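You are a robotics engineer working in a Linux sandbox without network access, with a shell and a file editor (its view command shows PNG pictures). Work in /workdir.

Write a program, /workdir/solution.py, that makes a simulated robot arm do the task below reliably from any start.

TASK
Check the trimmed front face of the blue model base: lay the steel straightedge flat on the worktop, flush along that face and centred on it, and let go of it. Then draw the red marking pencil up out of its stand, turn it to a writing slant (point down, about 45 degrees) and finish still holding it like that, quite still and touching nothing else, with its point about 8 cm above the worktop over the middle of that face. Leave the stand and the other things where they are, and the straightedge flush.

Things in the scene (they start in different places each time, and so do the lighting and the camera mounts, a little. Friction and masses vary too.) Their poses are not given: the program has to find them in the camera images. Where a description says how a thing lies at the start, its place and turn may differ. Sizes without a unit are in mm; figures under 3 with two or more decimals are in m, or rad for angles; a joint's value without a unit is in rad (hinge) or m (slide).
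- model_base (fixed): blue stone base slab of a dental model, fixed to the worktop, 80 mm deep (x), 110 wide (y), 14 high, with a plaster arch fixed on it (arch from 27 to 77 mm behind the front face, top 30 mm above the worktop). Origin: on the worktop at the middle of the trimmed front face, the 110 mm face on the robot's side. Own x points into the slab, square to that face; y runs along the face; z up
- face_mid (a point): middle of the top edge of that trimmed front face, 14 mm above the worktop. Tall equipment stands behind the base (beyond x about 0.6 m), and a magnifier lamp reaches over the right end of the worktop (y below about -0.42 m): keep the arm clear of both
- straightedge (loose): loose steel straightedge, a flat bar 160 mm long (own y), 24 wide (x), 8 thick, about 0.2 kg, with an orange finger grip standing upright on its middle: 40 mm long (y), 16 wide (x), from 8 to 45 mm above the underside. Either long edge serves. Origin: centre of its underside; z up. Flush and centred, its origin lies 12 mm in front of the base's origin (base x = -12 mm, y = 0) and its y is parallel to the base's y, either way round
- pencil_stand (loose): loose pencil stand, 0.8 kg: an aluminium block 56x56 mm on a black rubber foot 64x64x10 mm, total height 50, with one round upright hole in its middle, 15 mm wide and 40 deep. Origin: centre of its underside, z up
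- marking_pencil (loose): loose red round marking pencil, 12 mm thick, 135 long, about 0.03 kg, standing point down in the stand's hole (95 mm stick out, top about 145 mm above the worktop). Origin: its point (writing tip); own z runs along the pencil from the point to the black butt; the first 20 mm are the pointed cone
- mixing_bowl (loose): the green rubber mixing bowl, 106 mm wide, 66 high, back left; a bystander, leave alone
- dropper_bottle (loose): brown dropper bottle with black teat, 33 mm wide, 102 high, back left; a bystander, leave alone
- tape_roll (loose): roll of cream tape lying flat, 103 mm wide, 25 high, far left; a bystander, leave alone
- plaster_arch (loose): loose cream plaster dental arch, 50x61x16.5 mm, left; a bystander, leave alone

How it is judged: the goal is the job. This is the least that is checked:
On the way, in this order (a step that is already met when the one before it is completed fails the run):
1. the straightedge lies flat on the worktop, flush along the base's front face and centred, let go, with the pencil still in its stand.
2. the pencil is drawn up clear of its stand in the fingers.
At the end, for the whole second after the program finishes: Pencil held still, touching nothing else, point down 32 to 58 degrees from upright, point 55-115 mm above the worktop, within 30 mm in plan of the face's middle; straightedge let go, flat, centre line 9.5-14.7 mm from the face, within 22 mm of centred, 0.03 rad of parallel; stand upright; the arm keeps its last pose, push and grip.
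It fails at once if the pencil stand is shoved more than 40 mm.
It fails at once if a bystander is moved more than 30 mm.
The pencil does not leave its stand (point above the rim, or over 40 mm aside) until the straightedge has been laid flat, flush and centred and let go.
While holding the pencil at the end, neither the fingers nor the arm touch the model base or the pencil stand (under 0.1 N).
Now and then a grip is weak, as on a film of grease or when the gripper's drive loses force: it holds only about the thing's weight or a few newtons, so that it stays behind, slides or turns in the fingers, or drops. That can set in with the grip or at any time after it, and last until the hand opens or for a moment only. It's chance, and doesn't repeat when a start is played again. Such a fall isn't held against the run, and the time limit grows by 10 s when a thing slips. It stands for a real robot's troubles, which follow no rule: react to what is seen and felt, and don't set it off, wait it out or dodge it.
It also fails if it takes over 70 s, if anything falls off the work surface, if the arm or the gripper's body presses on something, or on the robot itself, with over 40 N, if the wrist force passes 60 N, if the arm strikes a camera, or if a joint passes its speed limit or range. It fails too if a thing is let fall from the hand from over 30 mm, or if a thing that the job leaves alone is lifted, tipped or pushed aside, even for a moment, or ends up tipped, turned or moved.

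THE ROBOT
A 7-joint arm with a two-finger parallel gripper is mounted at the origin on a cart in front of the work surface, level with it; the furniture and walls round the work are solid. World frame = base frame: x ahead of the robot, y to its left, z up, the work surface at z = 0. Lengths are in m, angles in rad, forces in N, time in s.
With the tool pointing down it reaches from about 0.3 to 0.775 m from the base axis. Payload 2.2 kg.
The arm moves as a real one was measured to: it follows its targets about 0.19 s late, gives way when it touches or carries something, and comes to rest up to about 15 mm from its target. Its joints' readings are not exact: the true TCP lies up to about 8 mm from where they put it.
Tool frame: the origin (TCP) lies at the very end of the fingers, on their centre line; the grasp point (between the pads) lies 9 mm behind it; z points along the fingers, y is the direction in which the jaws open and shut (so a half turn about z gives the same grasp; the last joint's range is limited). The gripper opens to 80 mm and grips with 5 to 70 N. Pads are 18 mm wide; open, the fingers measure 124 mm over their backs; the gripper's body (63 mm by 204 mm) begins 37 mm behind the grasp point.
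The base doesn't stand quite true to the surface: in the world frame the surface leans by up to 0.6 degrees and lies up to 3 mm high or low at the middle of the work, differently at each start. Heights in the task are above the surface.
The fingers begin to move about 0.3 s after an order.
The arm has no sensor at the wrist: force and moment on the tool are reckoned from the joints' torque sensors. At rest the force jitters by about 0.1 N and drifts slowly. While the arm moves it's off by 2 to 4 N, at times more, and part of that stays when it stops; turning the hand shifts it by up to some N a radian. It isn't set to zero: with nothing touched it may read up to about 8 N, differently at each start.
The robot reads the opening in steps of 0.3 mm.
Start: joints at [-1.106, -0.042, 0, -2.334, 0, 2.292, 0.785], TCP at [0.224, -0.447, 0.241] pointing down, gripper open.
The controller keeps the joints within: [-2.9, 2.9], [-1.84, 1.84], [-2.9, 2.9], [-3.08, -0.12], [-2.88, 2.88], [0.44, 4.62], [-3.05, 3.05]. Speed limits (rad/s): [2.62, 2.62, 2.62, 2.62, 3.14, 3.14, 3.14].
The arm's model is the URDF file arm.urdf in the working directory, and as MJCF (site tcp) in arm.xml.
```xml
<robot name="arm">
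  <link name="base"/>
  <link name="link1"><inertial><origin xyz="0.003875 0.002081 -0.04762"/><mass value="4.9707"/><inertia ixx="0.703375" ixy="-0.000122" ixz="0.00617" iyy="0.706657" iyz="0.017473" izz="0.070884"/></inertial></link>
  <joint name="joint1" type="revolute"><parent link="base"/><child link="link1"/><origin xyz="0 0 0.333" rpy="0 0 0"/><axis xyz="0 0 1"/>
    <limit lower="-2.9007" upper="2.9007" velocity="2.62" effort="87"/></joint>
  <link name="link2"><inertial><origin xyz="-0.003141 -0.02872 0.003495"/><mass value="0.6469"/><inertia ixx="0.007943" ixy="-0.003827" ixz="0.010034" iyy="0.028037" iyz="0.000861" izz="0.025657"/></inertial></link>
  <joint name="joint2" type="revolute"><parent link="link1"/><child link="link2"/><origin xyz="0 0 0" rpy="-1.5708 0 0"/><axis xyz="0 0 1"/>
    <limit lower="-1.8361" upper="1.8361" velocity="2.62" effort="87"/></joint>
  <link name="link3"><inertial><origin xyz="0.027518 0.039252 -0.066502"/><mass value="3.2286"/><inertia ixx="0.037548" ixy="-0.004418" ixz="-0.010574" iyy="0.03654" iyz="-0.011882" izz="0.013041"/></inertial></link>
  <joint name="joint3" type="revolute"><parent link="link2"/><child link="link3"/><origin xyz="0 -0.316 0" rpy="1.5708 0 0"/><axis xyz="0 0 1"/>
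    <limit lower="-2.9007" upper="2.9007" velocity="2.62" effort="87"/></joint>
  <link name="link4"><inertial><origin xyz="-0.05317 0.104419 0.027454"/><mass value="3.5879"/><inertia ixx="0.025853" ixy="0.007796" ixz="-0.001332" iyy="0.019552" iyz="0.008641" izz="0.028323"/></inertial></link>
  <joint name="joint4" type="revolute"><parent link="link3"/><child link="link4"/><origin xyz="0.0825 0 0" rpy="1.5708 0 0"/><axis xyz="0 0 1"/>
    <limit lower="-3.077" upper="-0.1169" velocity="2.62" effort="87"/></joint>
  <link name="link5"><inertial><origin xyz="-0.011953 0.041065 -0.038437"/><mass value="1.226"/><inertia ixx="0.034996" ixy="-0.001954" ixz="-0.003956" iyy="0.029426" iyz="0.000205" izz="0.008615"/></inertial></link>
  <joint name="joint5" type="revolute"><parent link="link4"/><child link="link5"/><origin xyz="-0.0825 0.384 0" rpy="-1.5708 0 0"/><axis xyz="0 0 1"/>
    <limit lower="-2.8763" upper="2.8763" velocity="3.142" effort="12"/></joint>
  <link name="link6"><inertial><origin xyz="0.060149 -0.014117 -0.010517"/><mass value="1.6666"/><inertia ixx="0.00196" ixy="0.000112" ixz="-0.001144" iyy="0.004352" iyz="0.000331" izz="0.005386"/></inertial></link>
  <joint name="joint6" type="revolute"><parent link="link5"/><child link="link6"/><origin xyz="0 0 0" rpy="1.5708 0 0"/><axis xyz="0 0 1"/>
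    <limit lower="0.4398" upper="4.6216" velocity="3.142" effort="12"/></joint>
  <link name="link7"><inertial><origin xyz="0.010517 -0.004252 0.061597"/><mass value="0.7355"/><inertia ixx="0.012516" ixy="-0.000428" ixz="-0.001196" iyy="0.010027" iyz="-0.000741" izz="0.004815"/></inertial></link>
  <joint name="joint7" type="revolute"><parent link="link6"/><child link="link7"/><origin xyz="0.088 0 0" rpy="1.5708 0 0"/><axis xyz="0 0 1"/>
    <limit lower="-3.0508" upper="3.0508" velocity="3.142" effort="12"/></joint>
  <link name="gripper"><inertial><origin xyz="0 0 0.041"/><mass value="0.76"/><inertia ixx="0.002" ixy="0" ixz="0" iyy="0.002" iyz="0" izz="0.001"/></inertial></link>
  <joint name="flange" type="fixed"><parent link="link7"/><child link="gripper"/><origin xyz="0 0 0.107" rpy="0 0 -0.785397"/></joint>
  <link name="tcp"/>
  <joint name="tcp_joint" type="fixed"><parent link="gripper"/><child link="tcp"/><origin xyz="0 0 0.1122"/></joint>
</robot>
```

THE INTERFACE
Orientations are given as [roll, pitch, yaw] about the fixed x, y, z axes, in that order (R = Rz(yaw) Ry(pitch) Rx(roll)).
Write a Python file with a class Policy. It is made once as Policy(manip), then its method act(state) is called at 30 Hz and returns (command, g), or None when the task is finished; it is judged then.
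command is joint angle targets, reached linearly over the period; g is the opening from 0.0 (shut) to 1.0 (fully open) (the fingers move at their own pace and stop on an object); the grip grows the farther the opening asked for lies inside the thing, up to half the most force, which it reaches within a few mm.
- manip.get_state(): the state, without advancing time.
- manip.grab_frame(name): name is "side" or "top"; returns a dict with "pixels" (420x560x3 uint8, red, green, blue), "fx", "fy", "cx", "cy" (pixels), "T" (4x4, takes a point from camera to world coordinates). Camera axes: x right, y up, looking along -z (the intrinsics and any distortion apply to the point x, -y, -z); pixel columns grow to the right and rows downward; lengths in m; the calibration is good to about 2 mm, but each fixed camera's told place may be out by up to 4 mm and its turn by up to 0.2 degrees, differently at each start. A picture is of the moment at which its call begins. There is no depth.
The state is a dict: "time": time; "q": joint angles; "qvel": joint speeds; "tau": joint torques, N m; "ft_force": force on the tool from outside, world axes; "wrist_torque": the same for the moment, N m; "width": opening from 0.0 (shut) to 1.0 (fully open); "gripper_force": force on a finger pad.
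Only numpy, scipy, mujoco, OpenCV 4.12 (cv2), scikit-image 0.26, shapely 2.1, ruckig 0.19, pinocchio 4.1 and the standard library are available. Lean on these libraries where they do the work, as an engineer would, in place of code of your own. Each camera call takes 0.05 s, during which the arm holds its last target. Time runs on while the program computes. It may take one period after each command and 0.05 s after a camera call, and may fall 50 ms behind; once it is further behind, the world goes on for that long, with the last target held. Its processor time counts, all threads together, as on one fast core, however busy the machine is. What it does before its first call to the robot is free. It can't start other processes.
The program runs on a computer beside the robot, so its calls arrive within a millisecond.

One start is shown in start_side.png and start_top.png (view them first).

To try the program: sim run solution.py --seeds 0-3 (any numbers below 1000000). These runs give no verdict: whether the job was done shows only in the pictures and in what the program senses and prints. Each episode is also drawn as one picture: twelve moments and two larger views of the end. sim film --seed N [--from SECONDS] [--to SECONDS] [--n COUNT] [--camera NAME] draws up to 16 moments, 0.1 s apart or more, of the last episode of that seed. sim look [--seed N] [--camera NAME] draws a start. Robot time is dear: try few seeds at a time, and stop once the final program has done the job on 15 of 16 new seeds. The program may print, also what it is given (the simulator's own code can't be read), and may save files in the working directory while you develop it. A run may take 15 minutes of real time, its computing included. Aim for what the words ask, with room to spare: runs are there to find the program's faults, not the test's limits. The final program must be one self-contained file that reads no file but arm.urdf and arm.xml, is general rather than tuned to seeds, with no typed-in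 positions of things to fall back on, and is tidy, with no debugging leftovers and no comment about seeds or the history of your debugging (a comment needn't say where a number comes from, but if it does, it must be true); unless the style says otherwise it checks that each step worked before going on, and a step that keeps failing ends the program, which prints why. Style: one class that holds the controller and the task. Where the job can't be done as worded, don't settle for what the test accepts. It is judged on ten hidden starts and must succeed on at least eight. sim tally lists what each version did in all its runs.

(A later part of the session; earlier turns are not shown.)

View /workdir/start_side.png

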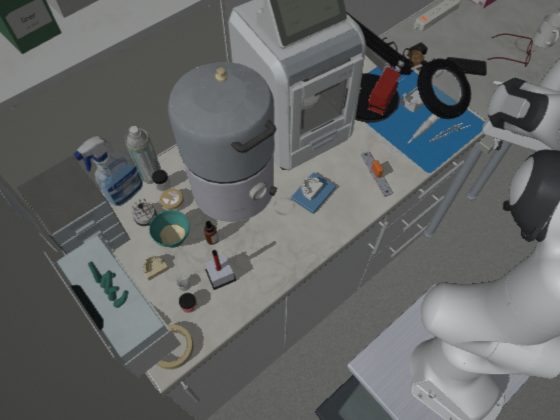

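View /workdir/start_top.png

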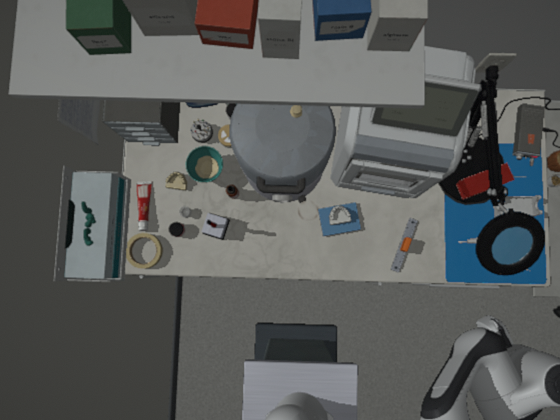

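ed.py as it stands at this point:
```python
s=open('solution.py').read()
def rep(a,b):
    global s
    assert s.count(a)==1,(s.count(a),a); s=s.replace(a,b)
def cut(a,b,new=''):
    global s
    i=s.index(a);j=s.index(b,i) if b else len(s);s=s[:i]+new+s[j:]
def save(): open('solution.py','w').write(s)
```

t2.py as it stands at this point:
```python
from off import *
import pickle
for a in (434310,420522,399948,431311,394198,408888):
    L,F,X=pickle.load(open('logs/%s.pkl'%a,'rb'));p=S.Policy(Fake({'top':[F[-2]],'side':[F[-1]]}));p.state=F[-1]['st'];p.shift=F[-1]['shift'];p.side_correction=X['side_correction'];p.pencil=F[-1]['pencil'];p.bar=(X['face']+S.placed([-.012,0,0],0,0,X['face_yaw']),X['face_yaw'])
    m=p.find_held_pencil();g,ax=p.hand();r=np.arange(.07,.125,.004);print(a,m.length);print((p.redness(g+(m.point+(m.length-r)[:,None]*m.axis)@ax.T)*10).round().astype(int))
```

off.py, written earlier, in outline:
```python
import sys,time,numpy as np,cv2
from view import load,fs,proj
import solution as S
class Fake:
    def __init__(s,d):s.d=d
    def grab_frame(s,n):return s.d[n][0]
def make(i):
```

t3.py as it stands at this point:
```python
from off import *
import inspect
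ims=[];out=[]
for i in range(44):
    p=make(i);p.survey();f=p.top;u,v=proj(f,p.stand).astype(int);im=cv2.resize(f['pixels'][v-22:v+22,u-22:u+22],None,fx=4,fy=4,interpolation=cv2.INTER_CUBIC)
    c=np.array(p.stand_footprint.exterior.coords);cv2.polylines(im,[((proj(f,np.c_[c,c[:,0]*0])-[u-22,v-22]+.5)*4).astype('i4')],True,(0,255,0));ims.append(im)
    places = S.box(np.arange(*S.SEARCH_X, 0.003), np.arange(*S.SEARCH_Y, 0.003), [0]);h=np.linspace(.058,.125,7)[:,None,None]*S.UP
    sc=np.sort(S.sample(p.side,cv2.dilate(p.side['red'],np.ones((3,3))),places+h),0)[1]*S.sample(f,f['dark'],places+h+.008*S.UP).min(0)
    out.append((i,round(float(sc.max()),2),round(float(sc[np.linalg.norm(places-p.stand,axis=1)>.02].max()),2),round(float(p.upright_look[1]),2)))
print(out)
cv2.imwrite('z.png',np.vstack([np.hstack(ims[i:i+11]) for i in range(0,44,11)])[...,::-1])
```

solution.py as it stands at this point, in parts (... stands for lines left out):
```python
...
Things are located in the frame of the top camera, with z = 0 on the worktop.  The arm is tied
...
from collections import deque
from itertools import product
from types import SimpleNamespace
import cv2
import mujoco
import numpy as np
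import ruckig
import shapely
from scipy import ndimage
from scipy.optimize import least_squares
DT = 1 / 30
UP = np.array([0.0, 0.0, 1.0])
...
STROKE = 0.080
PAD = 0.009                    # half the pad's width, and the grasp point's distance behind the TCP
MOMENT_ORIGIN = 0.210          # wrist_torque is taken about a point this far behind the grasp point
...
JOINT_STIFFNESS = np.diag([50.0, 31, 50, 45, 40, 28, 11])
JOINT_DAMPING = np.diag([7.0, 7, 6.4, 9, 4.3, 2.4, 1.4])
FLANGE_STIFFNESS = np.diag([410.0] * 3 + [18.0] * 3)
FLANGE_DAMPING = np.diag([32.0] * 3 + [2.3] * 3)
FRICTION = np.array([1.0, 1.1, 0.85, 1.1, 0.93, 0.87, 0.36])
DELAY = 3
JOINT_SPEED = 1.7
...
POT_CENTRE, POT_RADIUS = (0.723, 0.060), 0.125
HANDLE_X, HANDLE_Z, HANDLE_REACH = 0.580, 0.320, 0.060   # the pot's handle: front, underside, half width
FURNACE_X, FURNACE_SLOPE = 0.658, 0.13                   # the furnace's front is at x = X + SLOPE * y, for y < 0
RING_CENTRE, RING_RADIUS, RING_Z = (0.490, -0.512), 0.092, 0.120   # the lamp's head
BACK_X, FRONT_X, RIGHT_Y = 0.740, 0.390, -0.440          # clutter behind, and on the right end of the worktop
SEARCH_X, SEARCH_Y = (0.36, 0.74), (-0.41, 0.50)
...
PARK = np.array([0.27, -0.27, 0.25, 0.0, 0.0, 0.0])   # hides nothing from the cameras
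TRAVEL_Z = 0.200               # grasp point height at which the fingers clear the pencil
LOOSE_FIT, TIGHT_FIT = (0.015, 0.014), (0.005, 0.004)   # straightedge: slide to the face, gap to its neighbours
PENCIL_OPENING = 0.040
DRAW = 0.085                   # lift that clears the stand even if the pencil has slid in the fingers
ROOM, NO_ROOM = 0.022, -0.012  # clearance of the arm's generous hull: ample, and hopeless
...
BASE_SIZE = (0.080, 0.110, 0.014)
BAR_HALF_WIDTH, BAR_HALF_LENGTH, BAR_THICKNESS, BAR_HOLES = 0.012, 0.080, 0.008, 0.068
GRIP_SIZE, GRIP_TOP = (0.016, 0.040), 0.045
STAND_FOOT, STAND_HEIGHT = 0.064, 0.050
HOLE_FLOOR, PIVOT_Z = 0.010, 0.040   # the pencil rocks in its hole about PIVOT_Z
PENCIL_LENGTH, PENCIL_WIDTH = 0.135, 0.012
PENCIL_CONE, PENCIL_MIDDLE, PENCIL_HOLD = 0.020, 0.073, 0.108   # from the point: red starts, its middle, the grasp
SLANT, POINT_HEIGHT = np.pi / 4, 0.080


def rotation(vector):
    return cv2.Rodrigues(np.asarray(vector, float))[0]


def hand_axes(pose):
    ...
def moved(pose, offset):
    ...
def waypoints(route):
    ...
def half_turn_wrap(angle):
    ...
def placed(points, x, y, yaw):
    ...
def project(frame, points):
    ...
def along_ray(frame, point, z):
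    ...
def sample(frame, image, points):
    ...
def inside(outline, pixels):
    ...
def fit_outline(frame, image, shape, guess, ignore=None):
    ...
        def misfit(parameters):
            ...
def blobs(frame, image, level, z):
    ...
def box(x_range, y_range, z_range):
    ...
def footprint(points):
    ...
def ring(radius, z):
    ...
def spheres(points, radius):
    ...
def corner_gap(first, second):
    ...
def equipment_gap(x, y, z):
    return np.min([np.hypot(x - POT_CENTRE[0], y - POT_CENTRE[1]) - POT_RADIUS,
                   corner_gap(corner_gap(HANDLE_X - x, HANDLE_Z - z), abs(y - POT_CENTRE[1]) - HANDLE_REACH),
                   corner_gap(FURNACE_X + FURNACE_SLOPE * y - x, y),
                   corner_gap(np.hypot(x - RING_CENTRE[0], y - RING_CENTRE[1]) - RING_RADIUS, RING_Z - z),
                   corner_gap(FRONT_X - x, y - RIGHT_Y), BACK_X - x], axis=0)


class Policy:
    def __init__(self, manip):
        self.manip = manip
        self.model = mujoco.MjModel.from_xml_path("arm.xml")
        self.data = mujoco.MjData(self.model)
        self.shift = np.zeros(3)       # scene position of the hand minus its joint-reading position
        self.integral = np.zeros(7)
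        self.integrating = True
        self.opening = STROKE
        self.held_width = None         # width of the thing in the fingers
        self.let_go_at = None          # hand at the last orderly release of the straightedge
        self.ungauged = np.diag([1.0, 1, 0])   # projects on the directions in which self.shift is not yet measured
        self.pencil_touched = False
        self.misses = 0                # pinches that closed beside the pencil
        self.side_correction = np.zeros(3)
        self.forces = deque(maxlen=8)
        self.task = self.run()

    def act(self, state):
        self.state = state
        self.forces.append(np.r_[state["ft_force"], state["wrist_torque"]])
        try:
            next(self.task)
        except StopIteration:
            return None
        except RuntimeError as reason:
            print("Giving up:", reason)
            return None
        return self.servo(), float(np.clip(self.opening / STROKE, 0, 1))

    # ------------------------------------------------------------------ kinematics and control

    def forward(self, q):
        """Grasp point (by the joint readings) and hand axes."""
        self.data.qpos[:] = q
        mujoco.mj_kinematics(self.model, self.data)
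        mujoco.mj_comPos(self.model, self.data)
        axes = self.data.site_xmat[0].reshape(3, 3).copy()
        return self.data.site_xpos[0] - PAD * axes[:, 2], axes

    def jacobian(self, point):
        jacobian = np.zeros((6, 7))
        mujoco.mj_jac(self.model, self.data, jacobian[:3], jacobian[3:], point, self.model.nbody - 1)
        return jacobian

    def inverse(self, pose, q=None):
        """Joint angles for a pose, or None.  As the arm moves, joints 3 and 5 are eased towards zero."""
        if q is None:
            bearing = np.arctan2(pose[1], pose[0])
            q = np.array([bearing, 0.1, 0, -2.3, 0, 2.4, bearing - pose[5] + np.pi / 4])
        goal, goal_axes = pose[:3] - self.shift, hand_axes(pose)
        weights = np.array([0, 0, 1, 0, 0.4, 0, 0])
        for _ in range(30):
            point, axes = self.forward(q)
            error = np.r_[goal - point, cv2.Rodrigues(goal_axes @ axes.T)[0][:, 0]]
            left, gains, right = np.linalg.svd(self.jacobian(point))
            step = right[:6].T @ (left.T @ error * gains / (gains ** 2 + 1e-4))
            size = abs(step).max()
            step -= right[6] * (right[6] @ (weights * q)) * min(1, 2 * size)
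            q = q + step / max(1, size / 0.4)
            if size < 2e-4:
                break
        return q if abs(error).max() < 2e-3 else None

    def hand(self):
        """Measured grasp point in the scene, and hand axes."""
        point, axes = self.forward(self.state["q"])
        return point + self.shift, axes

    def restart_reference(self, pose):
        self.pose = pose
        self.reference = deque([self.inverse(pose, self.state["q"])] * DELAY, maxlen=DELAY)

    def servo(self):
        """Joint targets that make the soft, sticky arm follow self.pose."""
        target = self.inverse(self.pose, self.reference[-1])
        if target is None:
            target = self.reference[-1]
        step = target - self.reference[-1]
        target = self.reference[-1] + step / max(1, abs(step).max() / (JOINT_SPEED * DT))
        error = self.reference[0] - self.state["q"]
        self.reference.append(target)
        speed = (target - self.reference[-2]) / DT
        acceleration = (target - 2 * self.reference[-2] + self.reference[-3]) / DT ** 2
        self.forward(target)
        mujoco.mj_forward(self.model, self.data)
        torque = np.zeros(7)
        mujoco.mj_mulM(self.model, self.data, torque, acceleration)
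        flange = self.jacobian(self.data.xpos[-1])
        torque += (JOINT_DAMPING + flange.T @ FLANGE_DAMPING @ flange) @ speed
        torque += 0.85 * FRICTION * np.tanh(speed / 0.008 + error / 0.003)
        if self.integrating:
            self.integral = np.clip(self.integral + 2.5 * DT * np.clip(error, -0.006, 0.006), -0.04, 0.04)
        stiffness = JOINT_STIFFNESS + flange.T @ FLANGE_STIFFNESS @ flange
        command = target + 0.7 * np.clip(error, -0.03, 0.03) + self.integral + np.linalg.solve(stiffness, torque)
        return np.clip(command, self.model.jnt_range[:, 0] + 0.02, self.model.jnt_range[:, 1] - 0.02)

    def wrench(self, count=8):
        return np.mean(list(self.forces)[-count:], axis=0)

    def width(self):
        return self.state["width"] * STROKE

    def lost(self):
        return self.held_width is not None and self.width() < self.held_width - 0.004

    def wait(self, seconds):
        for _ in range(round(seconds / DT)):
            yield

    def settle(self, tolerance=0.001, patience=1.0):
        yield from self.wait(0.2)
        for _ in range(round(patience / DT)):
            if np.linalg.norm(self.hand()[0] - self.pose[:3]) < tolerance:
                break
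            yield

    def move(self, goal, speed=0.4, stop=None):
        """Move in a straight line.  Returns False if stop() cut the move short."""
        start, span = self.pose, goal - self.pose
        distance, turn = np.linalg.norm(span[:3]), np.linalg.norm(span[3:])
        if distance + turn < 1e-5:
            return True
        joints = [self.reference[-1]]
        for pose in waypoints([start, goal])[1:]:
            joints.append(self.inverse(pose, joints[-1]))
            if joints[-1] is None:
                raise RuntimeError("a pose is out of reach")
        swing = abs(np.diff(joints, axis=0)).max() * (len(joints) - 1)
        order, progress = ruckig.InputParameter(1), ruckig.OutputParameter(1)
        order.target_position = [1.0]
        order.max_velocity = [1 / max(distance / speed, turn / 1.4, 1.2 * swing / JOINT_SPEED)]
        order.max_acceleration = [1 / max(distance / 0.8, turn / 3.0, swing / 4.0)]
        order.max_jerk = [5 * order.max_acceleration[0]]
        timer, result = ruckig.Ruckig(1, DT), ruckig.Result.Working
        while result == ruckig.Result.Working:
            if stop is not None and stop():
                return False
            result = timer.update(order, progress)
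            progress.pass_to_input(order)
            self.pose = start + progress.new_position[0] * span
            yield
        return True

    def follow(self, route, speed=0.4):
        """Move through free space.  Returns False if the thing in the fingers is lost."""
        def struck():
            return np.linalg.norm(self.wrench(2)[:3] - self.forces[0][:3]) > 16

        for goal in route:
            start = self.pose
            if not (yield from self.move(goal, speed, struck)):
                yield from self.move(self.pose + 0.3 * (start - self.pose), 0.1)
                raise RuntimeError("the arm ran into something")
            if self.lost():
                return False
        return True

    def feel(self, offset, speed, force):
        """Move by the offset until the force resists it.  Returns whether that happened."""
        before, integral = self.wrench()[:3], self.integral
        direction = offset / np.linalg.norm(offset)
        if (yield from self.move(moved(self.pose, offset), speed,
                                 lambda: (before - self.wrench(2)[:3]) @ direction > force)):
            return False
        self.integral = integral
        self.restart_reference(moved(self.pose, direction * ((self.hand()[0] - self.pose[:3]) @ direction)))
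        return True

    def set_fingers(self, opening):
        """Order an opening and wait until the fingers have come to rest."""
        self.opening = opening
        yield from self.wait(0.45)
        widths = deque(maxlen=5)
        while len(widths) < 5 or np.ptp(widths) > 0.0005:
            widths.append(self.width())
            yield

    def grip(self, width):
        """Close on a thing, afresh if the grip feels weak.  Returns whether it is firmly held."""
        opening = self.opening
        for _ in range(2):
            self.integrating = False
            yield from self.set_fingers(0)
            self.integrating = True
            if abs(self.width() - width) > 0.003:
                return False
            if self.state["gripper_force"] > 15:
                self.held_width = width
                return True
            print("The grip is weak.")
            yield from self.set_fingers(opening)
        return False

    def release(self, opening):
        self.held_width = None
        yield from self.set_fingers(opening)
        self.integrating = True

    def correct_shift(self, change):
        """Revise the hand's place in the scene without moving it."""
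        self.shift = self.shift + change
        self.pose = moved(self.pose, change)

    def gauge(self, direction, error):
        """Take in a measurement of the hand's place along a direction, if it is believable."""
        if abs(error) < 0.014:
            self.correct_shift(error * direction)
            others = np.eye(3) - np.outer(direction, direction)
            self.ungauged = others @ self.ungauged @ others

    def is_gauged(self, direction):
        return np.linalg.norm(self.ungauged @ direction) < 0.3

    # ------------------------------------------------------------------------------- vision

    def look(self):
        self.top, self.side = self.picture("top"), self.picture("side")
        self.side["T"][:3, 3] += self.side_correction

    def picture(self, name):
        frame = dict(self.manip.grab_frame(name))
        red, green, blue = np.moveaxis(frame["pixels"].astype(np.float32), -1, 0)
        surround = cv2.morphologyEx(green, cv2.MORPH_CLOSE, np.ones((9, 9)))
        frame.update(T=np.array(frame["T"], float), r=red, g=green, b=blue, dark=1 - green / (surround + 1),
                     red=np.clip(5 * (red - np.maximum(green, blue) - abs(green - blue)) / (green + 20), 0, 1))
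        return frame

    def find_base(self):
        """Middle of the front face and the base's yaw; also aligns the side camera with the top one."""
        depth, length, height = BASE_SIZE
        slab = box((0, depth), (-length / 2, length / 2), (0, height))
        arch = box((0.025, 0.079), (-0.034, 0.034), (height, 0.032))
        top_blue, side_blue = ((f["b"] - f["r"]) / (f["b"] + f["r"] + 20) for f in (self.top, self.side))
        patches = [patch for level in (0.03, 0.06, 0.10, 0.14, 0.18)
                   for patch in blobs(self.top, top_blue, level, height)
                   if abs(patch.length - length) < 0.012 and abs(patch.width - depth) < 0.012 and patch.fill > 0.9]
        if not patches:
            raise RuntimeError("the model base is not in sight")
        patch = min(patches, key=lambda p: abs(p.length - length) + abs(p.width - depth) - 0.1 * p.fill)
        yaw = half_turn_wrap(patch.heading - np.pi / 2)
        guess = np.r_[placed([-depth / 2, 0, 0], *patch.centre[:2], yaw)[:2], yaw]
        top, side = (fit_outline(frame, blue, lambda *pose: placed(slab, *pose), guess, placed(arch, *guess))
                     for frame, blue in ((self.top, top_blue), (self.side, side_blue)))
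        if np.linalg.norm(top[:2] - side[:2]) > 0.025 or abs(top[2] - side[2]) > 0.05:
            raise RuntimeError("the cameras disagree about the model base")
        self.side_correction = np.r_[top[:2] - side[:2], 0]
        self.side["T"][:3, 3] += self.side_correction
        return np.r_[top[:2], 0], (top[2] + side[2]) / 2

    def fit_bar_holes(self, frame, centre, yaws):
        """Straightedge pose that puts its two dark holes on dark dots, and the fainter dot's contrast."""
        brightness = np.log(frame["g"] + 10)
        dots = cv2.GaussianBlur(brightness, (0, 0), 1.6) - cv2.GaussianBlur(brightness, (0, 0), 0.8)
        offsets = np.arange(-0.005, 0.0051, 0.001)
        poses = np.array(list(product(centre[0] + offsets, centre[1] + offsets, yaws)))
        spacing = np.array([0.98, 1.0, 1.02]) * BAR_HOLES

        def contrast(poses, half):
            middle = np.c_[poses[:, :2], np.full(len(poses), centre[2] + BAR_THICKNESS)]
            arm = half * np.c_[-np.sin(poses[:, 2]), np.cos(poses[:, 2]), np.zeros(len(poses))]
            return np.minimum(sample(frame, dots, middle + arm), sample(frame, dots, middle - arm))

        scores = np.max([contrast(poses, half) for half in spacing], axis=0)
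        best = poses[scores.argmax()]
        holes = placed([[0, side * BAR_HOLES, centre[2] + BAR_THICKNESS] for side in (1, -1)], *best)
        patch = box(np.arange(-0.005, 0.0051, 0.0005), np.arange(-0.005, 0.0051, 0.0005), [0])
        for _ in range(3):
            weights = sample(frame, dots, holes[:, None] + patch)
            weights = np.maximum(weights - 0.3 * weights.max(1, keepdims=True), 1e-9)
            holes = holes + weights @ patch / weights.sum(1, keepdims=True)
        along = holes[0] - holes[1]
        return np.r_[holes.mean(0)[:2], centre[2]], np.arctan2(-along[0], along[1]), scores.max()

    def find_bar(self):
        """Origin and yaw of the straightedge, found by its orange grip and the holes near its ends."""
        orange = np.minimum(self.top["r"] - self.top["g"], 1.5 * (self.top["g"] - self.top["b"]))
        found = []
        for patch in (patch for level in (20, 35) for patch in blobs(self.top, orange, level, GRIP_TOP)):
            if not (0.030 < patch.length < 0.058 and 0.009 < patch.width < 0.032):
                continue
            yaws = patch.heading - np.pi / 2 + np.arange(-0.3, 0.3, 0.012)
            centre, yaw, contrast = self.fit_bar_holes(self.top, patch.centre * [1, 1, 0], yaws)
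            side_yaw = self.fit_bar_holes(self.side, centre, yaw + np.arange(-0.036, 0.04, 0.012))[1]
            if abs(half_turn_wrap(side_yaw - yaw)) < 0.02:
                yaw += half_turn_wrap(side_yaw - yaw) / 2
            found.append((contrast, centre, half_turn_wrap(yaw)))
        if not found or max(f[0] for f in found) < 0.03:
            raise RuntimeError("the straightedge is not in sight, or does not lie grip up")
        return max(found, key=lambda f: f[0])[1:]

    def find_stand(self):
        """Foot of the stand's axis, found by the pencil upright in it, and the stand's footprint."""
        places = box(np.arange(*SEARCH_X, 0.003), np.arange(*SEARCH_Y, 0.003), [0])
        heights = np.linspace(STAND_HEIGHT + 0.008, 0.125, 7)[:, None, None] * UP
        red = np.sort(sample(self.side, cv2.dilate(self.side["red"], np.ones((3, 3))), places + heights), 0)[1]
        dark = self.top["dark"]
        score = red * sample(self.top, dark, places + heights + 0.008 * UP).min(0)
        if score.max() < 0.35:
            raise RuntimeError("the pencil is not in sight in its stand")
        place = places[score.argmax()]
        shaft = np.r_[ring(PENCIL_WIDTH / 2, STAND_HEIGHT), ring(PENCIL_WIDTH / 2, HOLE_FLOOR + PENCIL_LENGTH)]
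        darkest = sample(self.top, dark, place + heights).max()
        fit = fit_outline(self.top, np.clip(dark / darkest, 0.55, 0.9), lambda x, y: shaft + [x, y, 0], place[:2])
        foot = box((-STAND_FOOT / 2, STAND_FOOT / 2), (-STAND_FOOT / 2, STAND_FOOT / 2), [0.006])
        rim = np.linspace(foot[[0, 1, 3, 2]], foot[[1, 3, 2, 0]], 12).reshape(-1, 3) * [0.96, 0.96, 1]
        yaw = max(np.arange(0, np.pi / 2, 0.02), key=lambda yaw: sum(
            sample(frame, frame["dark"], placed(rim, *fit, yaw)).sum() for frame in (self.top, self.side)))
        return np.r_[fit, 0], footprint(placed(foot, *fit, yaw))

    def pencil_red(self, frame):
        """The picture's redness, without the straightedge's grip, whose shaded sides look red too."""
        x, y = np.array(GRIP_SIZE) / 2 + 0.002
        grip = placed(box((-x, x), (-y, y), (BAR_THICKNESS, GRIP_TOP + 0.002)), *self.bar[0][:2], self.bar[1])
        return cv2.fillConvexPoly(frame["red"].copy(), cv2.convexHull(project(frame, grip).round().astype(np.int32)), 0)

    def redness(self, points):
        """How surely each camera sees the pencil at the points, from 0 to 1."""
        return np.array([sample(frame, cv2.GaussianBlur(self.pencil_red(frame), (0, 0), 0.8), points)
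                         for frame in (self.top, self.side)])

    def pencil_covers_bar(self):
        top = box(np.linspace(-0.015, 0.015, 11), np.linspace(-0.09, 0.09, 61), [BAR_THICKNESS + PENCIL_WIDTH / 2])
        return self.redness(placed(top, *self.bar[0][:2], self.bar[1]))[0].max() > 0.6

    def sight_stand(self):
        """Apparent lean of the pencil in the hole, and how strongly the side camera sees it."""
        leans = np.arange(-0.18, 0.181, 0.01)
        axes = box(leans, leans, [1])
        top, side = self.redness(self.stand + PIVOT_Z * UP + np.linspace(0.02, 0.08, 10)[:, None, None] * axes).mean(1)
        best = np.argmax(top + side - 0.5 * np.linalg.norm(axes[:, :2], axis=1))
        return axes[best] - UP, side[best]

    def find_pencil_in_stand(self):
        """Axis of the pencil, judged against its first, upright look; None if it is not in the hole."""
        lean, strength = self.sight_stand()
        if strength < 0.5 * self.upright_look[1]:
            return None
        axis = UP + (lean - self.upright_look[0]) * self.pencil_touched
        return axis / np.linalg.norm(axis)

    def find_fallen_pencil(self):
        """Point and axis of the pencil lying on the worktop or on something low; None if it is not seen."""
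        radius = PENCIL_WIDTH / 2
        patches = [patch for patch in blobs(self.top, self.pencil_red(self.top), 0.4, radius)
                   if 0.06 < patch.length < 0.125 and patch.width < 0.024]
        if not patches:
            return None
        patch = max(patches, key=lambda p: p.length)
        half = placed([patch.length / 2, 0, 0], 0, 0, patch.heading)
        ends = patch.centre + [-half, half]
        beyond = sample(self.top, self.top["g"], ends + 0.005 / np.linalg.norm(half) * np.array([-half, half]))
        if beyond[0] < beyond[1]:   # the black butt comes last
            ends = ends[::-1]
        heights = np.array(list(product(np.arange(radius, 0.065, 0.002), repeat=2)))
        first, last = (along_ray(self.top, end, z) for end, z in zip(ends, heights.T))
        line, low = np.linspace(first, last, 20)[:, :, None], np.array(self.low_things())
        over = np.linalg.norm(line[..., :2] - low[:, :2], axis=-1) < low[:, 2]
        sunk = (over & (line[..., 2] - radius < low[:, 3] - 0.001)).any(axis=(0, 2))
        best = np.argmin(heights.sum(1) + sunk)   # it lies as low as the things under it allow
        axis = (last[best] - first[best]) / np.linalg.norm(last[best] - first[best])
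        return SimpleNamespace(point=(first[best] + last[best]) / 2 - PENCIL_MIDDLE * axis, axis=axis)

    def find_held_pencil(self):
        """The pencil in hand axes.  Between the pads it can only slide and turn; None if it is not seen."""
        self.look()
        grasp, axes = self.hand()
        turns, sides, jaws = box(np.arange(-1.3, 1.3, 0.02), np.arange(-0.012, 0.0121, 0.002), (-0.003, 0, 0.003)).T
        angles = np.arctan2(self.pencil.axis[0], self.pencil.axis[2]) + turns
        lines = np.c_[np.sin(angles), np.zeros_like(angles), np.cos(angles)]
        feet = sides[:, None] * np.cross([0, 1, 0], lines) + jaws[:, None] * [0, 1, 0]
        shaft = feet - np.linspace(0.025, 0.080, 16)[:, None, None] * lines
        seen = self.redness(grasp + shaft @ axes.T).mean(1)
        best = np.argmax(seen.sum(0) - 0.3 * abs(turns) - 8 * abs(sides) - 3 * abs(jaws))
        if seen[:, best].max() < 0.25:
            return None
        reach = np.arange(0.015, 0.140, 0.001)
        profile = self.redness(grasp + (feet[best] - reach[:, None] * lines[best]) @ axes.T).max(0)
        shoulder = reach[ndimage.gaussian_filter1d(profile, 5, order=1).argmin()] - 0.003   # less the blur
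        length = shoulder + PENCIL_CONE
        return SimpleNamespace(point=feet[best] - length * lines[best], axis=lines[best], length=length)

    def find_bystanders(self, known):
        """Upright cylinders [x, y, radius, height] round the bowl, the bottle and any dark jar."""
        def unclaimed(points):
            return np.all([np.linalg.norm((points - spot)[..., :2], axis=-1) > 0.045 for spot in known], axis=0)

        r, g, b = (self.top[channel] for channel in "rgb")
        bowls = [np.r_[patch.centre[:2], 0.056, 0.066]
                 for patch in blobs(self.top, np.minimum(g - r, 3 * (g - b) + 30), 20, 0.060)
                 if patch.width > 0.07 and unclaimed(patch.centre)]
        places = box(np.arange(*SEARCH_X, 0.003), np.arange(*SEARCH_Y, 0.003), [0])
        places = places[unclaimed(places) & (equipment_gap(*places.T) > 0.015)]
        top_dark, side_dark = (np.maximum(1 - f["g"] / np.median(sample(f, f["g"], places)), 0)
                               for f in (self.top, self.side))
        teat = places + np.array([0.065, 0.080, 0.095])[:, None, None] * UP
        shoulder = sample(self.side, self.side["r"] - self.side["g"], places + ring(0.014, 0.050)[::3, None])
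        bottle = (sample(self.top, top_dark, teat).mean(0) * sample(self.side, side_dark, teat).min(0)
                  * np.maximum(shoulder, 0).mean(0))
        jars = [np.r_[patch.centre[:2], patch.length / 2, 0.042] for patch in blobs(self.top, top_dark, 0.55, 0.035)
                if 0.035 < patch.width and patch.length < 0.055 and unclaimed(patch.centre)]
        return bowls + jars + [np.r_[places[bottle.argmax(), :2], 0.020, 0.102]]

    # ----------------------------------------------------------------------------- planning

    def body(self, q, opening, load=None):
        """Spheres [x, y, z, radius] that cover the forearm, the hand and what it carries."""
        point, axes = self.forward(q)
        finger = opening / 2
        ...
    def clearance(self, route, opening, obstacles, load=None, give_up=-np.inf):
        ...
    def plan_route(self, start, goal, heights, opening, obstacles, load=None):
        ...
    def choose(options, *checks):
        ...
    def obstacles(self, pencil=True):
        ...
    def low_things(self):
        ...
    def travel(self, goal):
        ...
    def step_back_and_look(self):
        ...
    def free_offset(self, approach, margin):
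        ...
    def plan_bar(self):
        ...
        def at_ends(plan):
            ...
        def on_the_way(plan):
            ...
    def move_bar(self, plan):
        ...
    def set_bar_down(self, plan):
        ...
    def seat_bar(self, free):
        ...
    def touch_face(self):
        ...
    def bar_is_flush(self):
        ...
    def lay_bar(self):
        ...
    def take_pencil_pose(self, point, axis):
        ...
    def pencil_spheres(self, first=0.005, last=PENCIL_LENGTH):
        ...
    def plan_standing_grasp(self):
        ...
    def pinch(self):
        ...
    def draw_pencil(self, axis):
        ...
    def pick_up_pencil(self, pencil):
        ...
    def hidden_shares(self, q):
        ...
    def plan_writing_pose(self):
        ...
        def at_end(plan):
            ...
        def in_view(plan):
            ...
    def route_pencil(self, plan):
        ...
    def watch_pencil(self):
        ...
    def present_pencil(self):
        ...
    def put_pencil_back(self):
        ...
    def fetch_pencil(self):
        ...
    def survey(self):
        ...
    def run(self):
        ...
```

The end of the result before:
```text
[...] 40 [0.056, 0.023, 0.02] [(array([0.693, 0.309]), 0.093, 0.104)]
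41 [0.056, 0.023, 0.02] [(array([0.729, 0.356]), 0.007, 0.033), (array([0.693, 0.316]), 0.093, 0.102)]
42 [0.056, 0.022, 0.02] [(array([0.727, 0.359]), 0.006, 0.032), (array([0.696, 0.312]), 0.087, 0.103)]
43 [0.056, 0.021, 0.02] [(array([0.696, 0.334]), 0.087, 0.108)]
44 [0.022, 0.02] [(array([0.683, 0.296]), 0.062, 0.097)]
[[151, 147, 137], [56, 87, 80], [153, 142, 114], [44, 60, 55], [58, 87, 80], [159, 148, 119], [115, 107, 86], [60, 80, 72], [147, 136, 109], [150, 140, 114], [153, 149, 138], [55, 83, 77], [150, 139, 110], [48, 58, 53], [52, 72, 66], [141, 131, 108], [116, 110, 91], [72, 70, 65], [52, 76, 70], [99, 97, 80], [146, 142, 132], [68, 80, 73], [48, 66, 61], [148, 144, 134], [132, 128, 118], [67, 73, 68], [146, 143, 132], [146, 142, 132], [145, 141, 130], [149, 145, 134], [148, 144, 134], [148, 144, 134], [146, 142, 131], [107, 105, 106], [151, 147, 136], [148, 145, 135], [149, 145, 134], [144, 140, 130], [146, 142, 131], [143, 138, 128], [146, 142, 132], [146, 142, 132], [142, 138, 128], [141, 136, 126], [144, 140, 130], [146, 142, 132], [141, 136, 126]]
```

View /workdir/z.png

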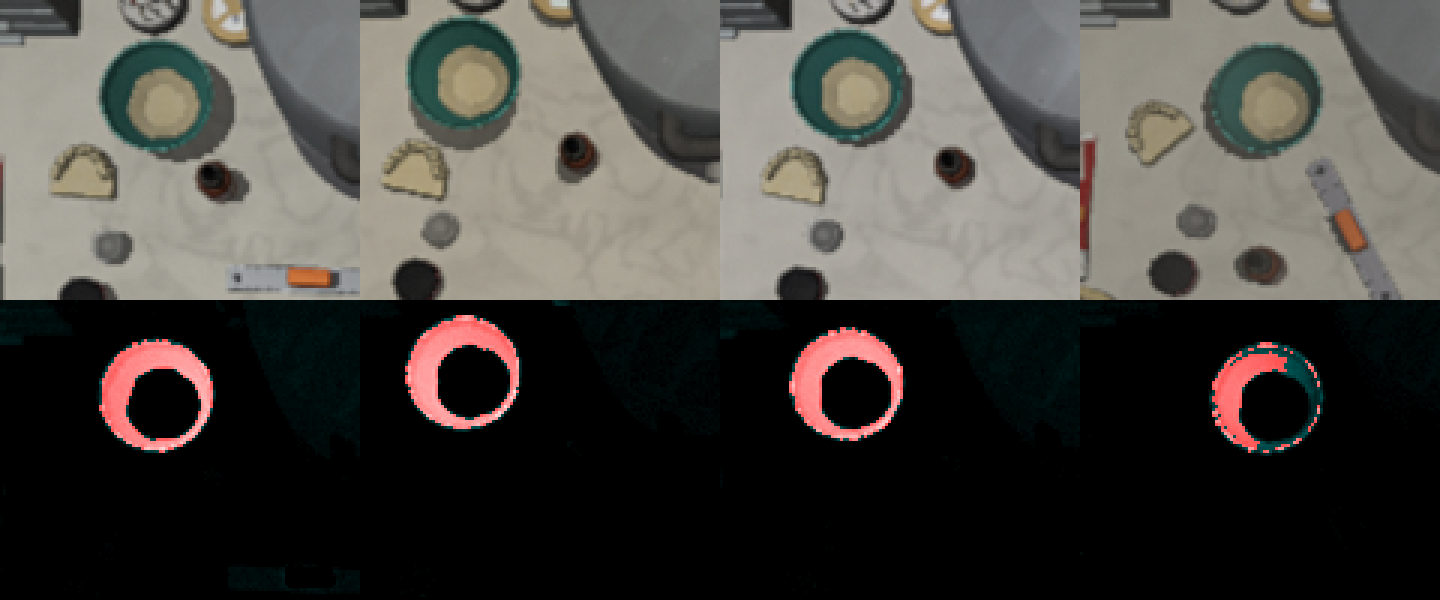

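```bash
cd /workdir && cat > t2.py <<'E'
from ed import rep,cut,save
cut('''    def find_bystanders(self, known):''','''    # ----------------------------------------------------------------------------- planning''','''    def find_bowl(self):
        """Place of the bowl, found by its rim: green just inside and not just outside."""
        r, g, b = (self.top[channel] for channel in "rgb")
        green = np.clip(np.minimum(g - r, 3 * (g - b) + 30) / (0.2 * g + 2), 0, 1)
        places = box(np.arange(*SEARCH_X, 0.003), np.arange(*SEARCH_Y, 0.003), [0])
        places = places[sample(self.top, cv2.dilate(green, np.ones((41, 41))), places + BOWL_HEIGHT * UP) > 0.9]
        inner, outer = (sample(self.top, green, places + ring(BOWL_RADIUS + step, BOWL_HEIGHT)[:, None]).mean(0)
                        for step in (-0.004, 0.005))
        if np.max(inner - outer, initial=0) < 0.4:
            raise RuntimeError("the mixing bowl is not in sight")
        return places[np.argmax(inner - outer), :2]

    def find_bystanders(self, known):
        """Upright cylinders [x, y, radius, height] round the bowl, the bottle and any dark jar."""
        def unclaimed(points):
            return np.all([np.linalg.norm((points - spot)[..., :2], axis=-1) > 0.045 for spot in known], axis=0)

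        places = box(np.arange(*SEARCH_X, 0.003), np.arange(*SEARCH_Y, 0.003), [0])
        places = places[unclaimed(places) & (equipment_gap(*places.T) > 0.015)]
        top_dark, side_dark = (np.maximum(1 - f["g"] / np.median(sample(f, f["g"], places)), 0)
                               for f in (self.top, self.side))
        teat = places + np.array([0.065, 0.080, 0.095])[:, None, None] * UP
        shoulder = sample(self.side, self.side["r"] - self.side["g"], places + ring(0.014, 0.050)[::3, None])
        bottle = (sample(self.top, top_dark, teat).mean(0) * sample(self.side, side_dark, teat).min(0)
                  * np.maximum(shoulder, 0).mean(0))
        self.dbg=(bottle.max(),bottle[np.linalg.norm(places-places[bottle.argmax()],axis=1)>.03].max())
        jars = [np.r_[patch.centre[:2], patch.length / 2, 0.042] for patch in blobs(self.top, top_dark, 0.55, 0.035)
                if 0.035 < patch.width and patch.length < 0.055 and unclaimed(patch.centre)]
        return jars + [np.r_[self.find_bowl(), BOWL_RADIUS + 0.003, BOWL_HEIGHT],
                       np.r_[places[bottle.argmax(), :2], BOTTLE_RADIUS + 0.003, BOTTLE_HEIGHT]]

''')
rep('''SLANT, POINT_HEIGHT''','''BOWL_RADIUS, BOWL_HEIGHT, BOTTLE_RADIUS, BOTTLE_HEIGHT = 0.053, 0.066, 0.017, 0.102
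SLANT, POINT_HEIGHT''')
save()
E
cp solution.py v14.py; python t2.py; cat > by.py <<'E'
from off import *
ims=[]
for i in range(len(fs)):
    p=make(i);p.survey();t=time.process_time();c=p.find_bowl();t=time.process_time()-t
    r,g,b=(p.top[c] for c in 'rgb');green = np.clip(np.minimum(g - r, 3 * (g - b) + 30) / (0.2 * g + 2), 0, 1)
    pl=S.box(np.arange(*S.SEARCH_X, 0.003), np.arange(*S.SEARCH_Y, 0.003), [0]);a,o=(S.sample(p.top,green,pl+S.ring(.053+s,.066)[:,None]).mean(0) for s in(-.004,.005));sc=a-o
    print(i,c,'%.2f %.2f cpu %.3f'%(sc.max(),sc[np.linalg.norm(pl[:,:2]-c,axis=1)>.06].max(),t),np.round(getattr(p,'dbg',0),1))
    f=p.top;im=cv2.resize(f['pixels'][130:270,130:270],None,fx=1.4,fy=1.4,interpolation=cv2.INTER_CUBIC)
    for o in p.bystanders: cv2.polylines(im,[((proj(f,S.ring(o[2],o[3])+[*o[:2],0])-[130,130]+.15)*1.4*16).astype('i4')],True,(255,0,255),1,cv2.LINE_AA,4)
    ims.append(im)
while len(ims)%9:ims.append(ims[0]*0)
cv2.imwrite('z.png',np.vstack([np.hstack(ims[i:i+9]) for i in range(0,len(ims),9)])[...,::-1])
E
python by.py
```

View /workdir/z.png

```text
0 [0.705 0.295] 0.99 0.15 cpu 0.025 [12.9  4.3]
1 [0.699 0.319] 0.99 0.15 cpu 0.026 [16.   5.1]
2 [0.699 0.31 ] 0.99 0.14 cpu 0.024 [12.5  3.7]
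3 [0.705 0.313] 0.98 0.18 cpu 0.026 [14.6  6. ]
4 [0.681 0.304] 0.95 0.15 cpu 0.027 [8.1 1.2]
5 [0.567 0.229] 0.90 0.18 cpu 0.028 [15.5  5.2]
6 [0.705 0.313] 0.98 0.14 cpu 0.027 [11.2  5. ]
7 [0.684 0.316] 0.98 0.15 cpu 0.026 [13.4  4.3]
8 [0.663 0.343] 0.97 0.15 cpu 0.029 [7.7 1.9]
9 [0.69 0.31] 0.91 0.20 cpu 0.027 [8.8 2. ]
10 [0.693 0.325] 0.99 0.16 cpu 0.024 [6.  2.5]
11 [0.666 0.322] 1.00 0.14 cpu 0.026 [7.1 1.7]
12 [0.678 0.367] 0.99 0.15 cpu 0.026 [14.3  2.7]
13 [0.6   0.247] 0.99 0.16 cpu 0.029 [13.2  4.9]
14 [0.696 0.292] 0.96 0.21 cpu 0.026 [9.5 5.3]
15 [0.705 0.295] 0.99 0.15 cpu 0.024 [11.   4.4]
16 [0.687 0.319] 0.99 0.17 cpu 0.027 [11.6  4.5]
17 [0.672 0.337] 0.99 0.17 cpu 0.030 [13.5  4.3]
18 [0.693 0.28 ] 0.93 0.15 cpu 0.026 [14.2  3.2]
19 [0.702 0.319] 0.99 0.15 cpu 0.027 [9.8 3.8]
20 [0.699 0.31 ] 0.99 0.15 cpu 0.025 [12.5  5.3]
21 [0.705 0.319] 0.96 0.16 cpu 0.027 [9.1 4.5]
22 [0.702 0.313] 0.98 0.19 cpu 0.028 [6.8 2. ]
23 [0.705 0.31 ] 0.98 0.16 cpu 0.029 [16.6  3.9]
24 [0.699 0.319] 0.98 0.16 cpu 0.026 [13.   2.5]
25 [0.576 0.235] 0.98 0.16 cpu 0.028 [5.5 2.7]
26 [0.576 0.238] 0.99 0.14 cpu 0.028 [11.3  3.5]
27 [0.621 0.247] 0.99 0.16 cpu 0.029 [11.8  6.9]
28 [0.705 0.331] 0.98 0.14 cpu 0.024 [12.  4.]
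29 [0.675 0.313] 0.98 0.15 cpu 0.036 [10.   5.2]
30 [0.696 0.316] 0.97 0.17 cpu 0.026 [9.4 2.5]
31 [0.702 0.337] 0.93 0.16 cpu 0.030 [13.8  5.1]
32 [0.666 0.295] 0.95 0.14 cpu 0.030 [8.9 2.3]
33 [0.702 0.313] 0.98 0.13 cpu 0.024 [5.5 1.4]
34 [0.699 0.307] 0.93 0.17 cpu 0.024 [4.7 1.6]
35 [0.702 0.328] 0.94 0.13 cpu 0.024 [10.7  6.1]
36 [0.585 0.262] 0.94 0.17 cpu 0.030 [9.5 1.6]
37 [0.657 0.373] 0.97 0.14 cpu 0.029 [8.8 1.5]
38 [0.693 0.355] 0.95 0.16 cpu 0.024 [13.   3.8]
39 [0.702 0.313] 0.95 0.15 cpu 0.028 [6.3 1.7]
40 [0.696 0.307] 0.99 0.14 cpu 0.026 [12.5  2.7]
41 [0.699 0.316] 0.98 0.17 cpu 0.025 [7.1 1.5]
42 [0.702 0.313] 0.94 0.14 cpu 0.028 [9.5 3. ]
43 [0.705 0.334] 0.93 0.16 cpu 0.027 [15.8  6.6]
44 [0.678 0.274] 0.97 0.16 cpu 0.033 [5.8 3.8]
```

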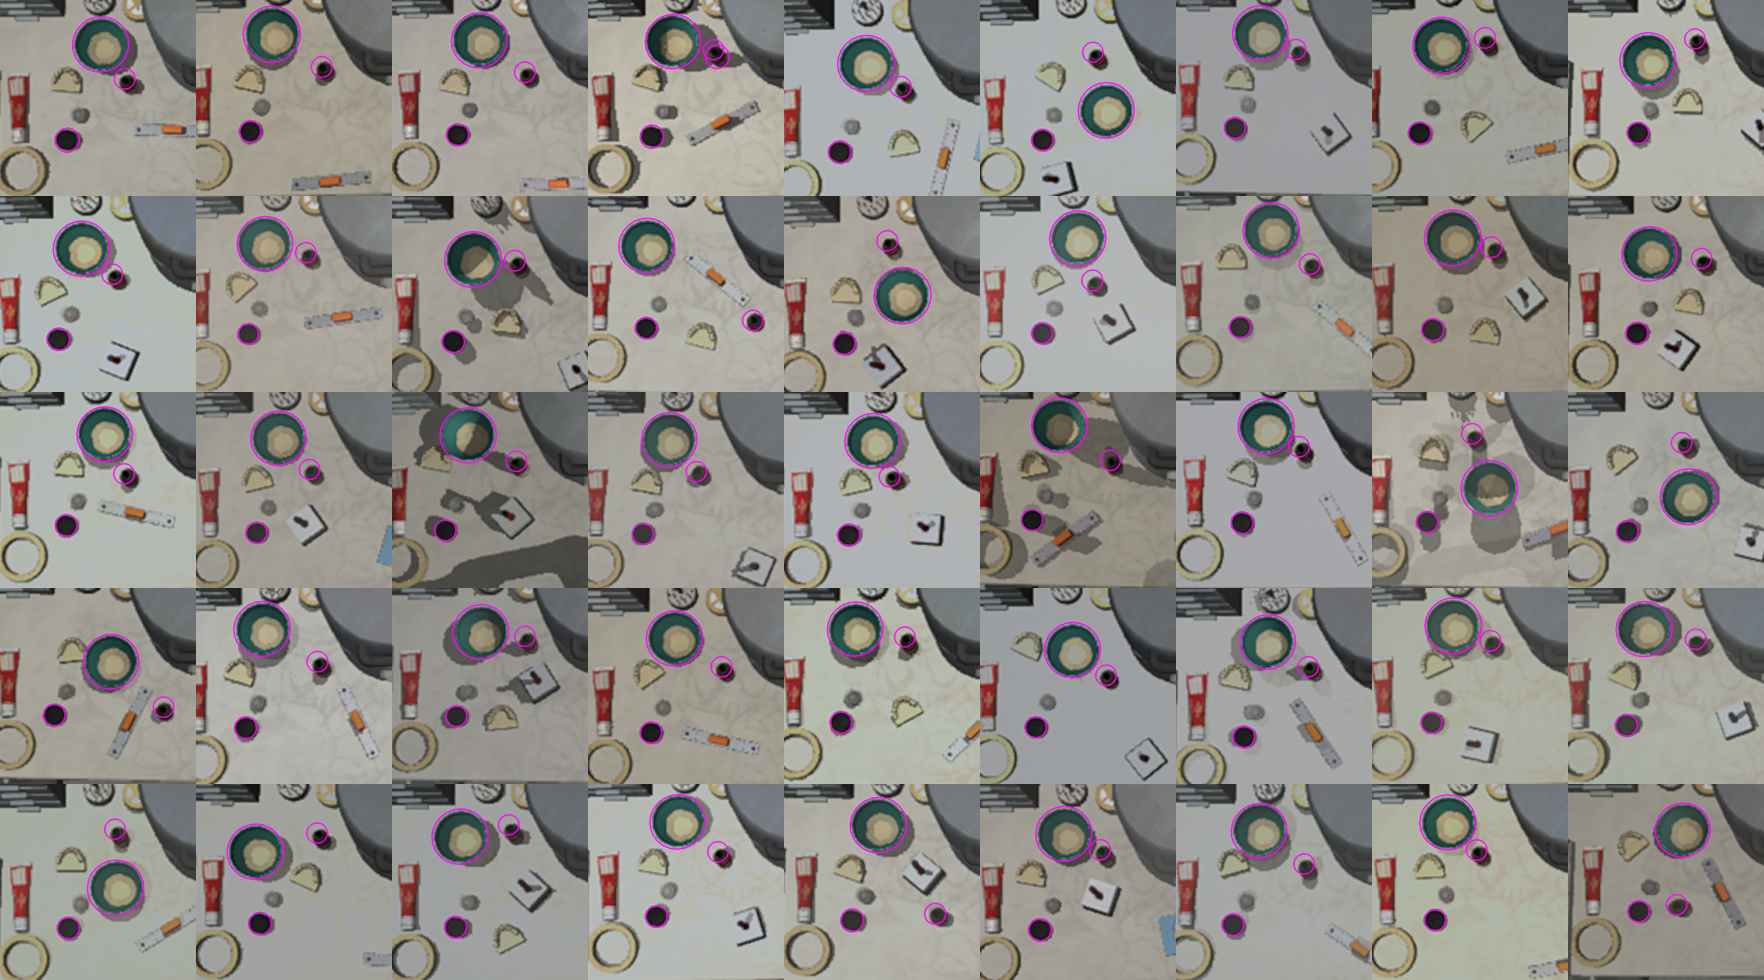

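```bash
cd /workdir && cat > t3.py <<'E'
from ed import rep,cut,save
cut('''        shoulder = sample(self.side, self.side["r"]''','''        jars = [''','''        shoulder = places + ring(0.012, 0.050)[::3, None]
        brown = np.maximum(sample(self.side, self.side["r"] - self.side["g"], shoulder), 0).mean(0)
        bottle = (sample(self.top, top_dark, teat).mean(0) * sample(self.side, side_dark, teat).min(0)
                  * sample(self.top, top_dark, shoulder).mean(0) * brown)
        o=np.linalg.norm(places-places[bottle.argmax()],axis=1)>.03;self.dbg=np.r_[bottle.max(),bottle[o].max(),places[bottle.argmax(),:2]*1e3,places[o][bottle[o].argmax(),:2]*1e3]
''')
save()
E
python t3.py; python by.py | cut -d' ' -f1,8-; python kin.py 0 45 | awk '{print}' | cut -c1-230 | grep -E "^(44|27|12|bad|5 |25|36)"
```

```text
0 [ 10.5   1.6 630.  241.  498.  361. ]
1 [ 13.2   2.  627.  217.  492.  370. ]
2 0.026 [ 10.7   1.5 627.  214.  495.  358. ]
3 [ 13.6   1.8 678.  226.  498.  364. ]
4 [  6.7   0.5 624.  232.  669.  343. ]
5 [ 13.5   1.6 678.  250.  495.  361. ]
6 [  8.5   1.5 666.  235.  495.  364. ]
7 [ 12.    1.6 687.  226.  498.  361. ]
8 [  6.6   0.8 699.  244.  498.  361. ]
9 [  8.2   1.  630.  244.  681.  349. ]
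10 [  4.    0.8 666.  238.  495.  367. ]
11 [  6.    0.7 657.  235.  489.  358. ]
12 [ 12.6   0.9 528.  145.  495.  361. ]
13 cpu 0.030 [ 10.4   1.7 702.  271.  492.  367. ]
14 [  6.7   1.6 606.  256.  495.  364. ]
15 [  8.2   1.4 630.  214.  498.  361. ]
16 [  8.8   1.8 660.  238.  495.  358. ]
17 [ 11.8   1.7 651.  226.  495.  367. ]
18 0.025 [ 12.6   1.3 606.  235.  492.  361. ]
19 [  7.5   1.3 630.  250.  495.  370. ]
20 0.025 [  9.6   2.3 636.  211.  492.  358. ]
21 [  6.7   1.3 636.  256.  495.  370. ]
22 [  6.2   0.6 624.  271.  684.  352. ]
23 0.027 [ 13.8   1.7 630.  202.  495.  361. ]
24 [ 12.1   0.9 651.  247.  489.  370. ]
25 [  3.6   1.1 675.  271.  492.  361. ]
26 [  9.3   1.1 678.  247.  492.  364. ]
27 [  9.8   3.1 525.  136.  498.  364. ]
28 [ 10.6   1.8 630.  217.  492.  370. ]
29 [  7.8   1.7 660.  220.  486.  370. ]
30 [  7.7   0.9 633.  217.  492.  364. ]
31 [ 12.7   2.  678.  232.  498.  367. ]
32 [  7.9   0.9 609.  223.  495.  370. ]
33 [  4.8   0.5 645.  226.  498.  358. ]
34 [  3.5   0.6 660.  229.  408.  499. ]
35 [  8.    1.4 675.  223.  492.  364. ]
36 [  7.3   0.7 693.  259.  492.  358. ]
37 [  8.2   0.9 690.  247.  645.  412. ]
38 [ 10.8   1.3 705.  253.  498.  364. ]
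39 [  5.6   0.7 630.  226.  498.  358. ]
40 [  8.9   0.8 519.  184.  492.  358. ]
41 [  5.5   0.6 660.  238.  492.  361. ]
42 [  7.2   1.1 630.  217.  495.  361. ]
43 [ 13.6   2.7 642.  271.  495.  367. ]
44 [  3.7   1.4 522.  277.  495.  364. ]
5 0.4s [ 0.53 -0.02] -0.13 [ 0.48 -0.32] -0.75 [0.43 0.33] real 0.022 obs 0.019 lim 0.21 jump 0.32 [w0.040 lean 0.00 h 0.08 turn 0.6 off 0 hold 0.031] pen [-0.35 -0.  ] end [ 0.8 -0.3  0.3] hid [0.0, 0.0] r1 0.022
12 0.7s [ 0.43 -0.09] -0.21 [0.62 0.23] -0.65 [ 0.52 -0.33] real 0.023 obs 0.005 lim 0.35 jump 0.27 [w0.040 lean 0.00 h 0.16 turn 0.4 off 0 hold 0.031] pen [-0.35 -0.8 ] end [ 0.7  0.  -0.2] hid [0.125, 0.0] r1 0.027
25 0.2s [ 0.42 -0.11] -0.08 [0.5  0.09] 0.34 [ 0.52 -0.25] real 0.018 obs 0.019 lim 0.35 jump 0.19 [w0.040 lean 0.00 h 0.08 turn -0.4 off 0 hold 0.031] pen [-0.35 -0.  ] end [ 0.8 -0.3  0.3] hid [0.0, 0.0] r1 0.034
27 0.6s [ 0.5 -0.2] -0.12 [0.51 0.21] 1.13 [ 0.55 -0.35] real 0.008 obs 0.007 lim 0.35 jump 0.46 [w0.040 lean 0.00 h 0.16 turn -1.2 off 0 hold 0.031] pen [-0.55 -0.8 ] end [ 0.8 -0.3 -0.8] hid [0.125, 0.0] r1 0.028
36 0.3s [0.43 0.02] -0.06 [0.51 0.15] 0.55 [ 0.46 -0.21] real 0.016 obs 0.019 lim 0.27 jump 0.15 [w0.040 lean 0.00 h 0.08 turn -0.6 off 0 hold 0.031] pen [-0.35  0.4 ] end [ 0.8 -0.3  0.4] hid [0.0, 0.0] r1 0.016
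44 0.7s [ 0.48 -0.19] 0.19 [0.56 0.2 ] -1.09 [ 0.46 -0.3 ] real 0.022 obs 0.009 lim 0.08 jump 0.23 [w0.040 lean 0.00 h 0.21 turn 1.3 off 35 hold 0.037] pen [-0.35 -0.  ] end [ 0.8 -0.3 -0.6] hid [0.0, 0.0] r1 0.040
bad 0 cpu 0.3932832180000002 1.1650044709999996
```

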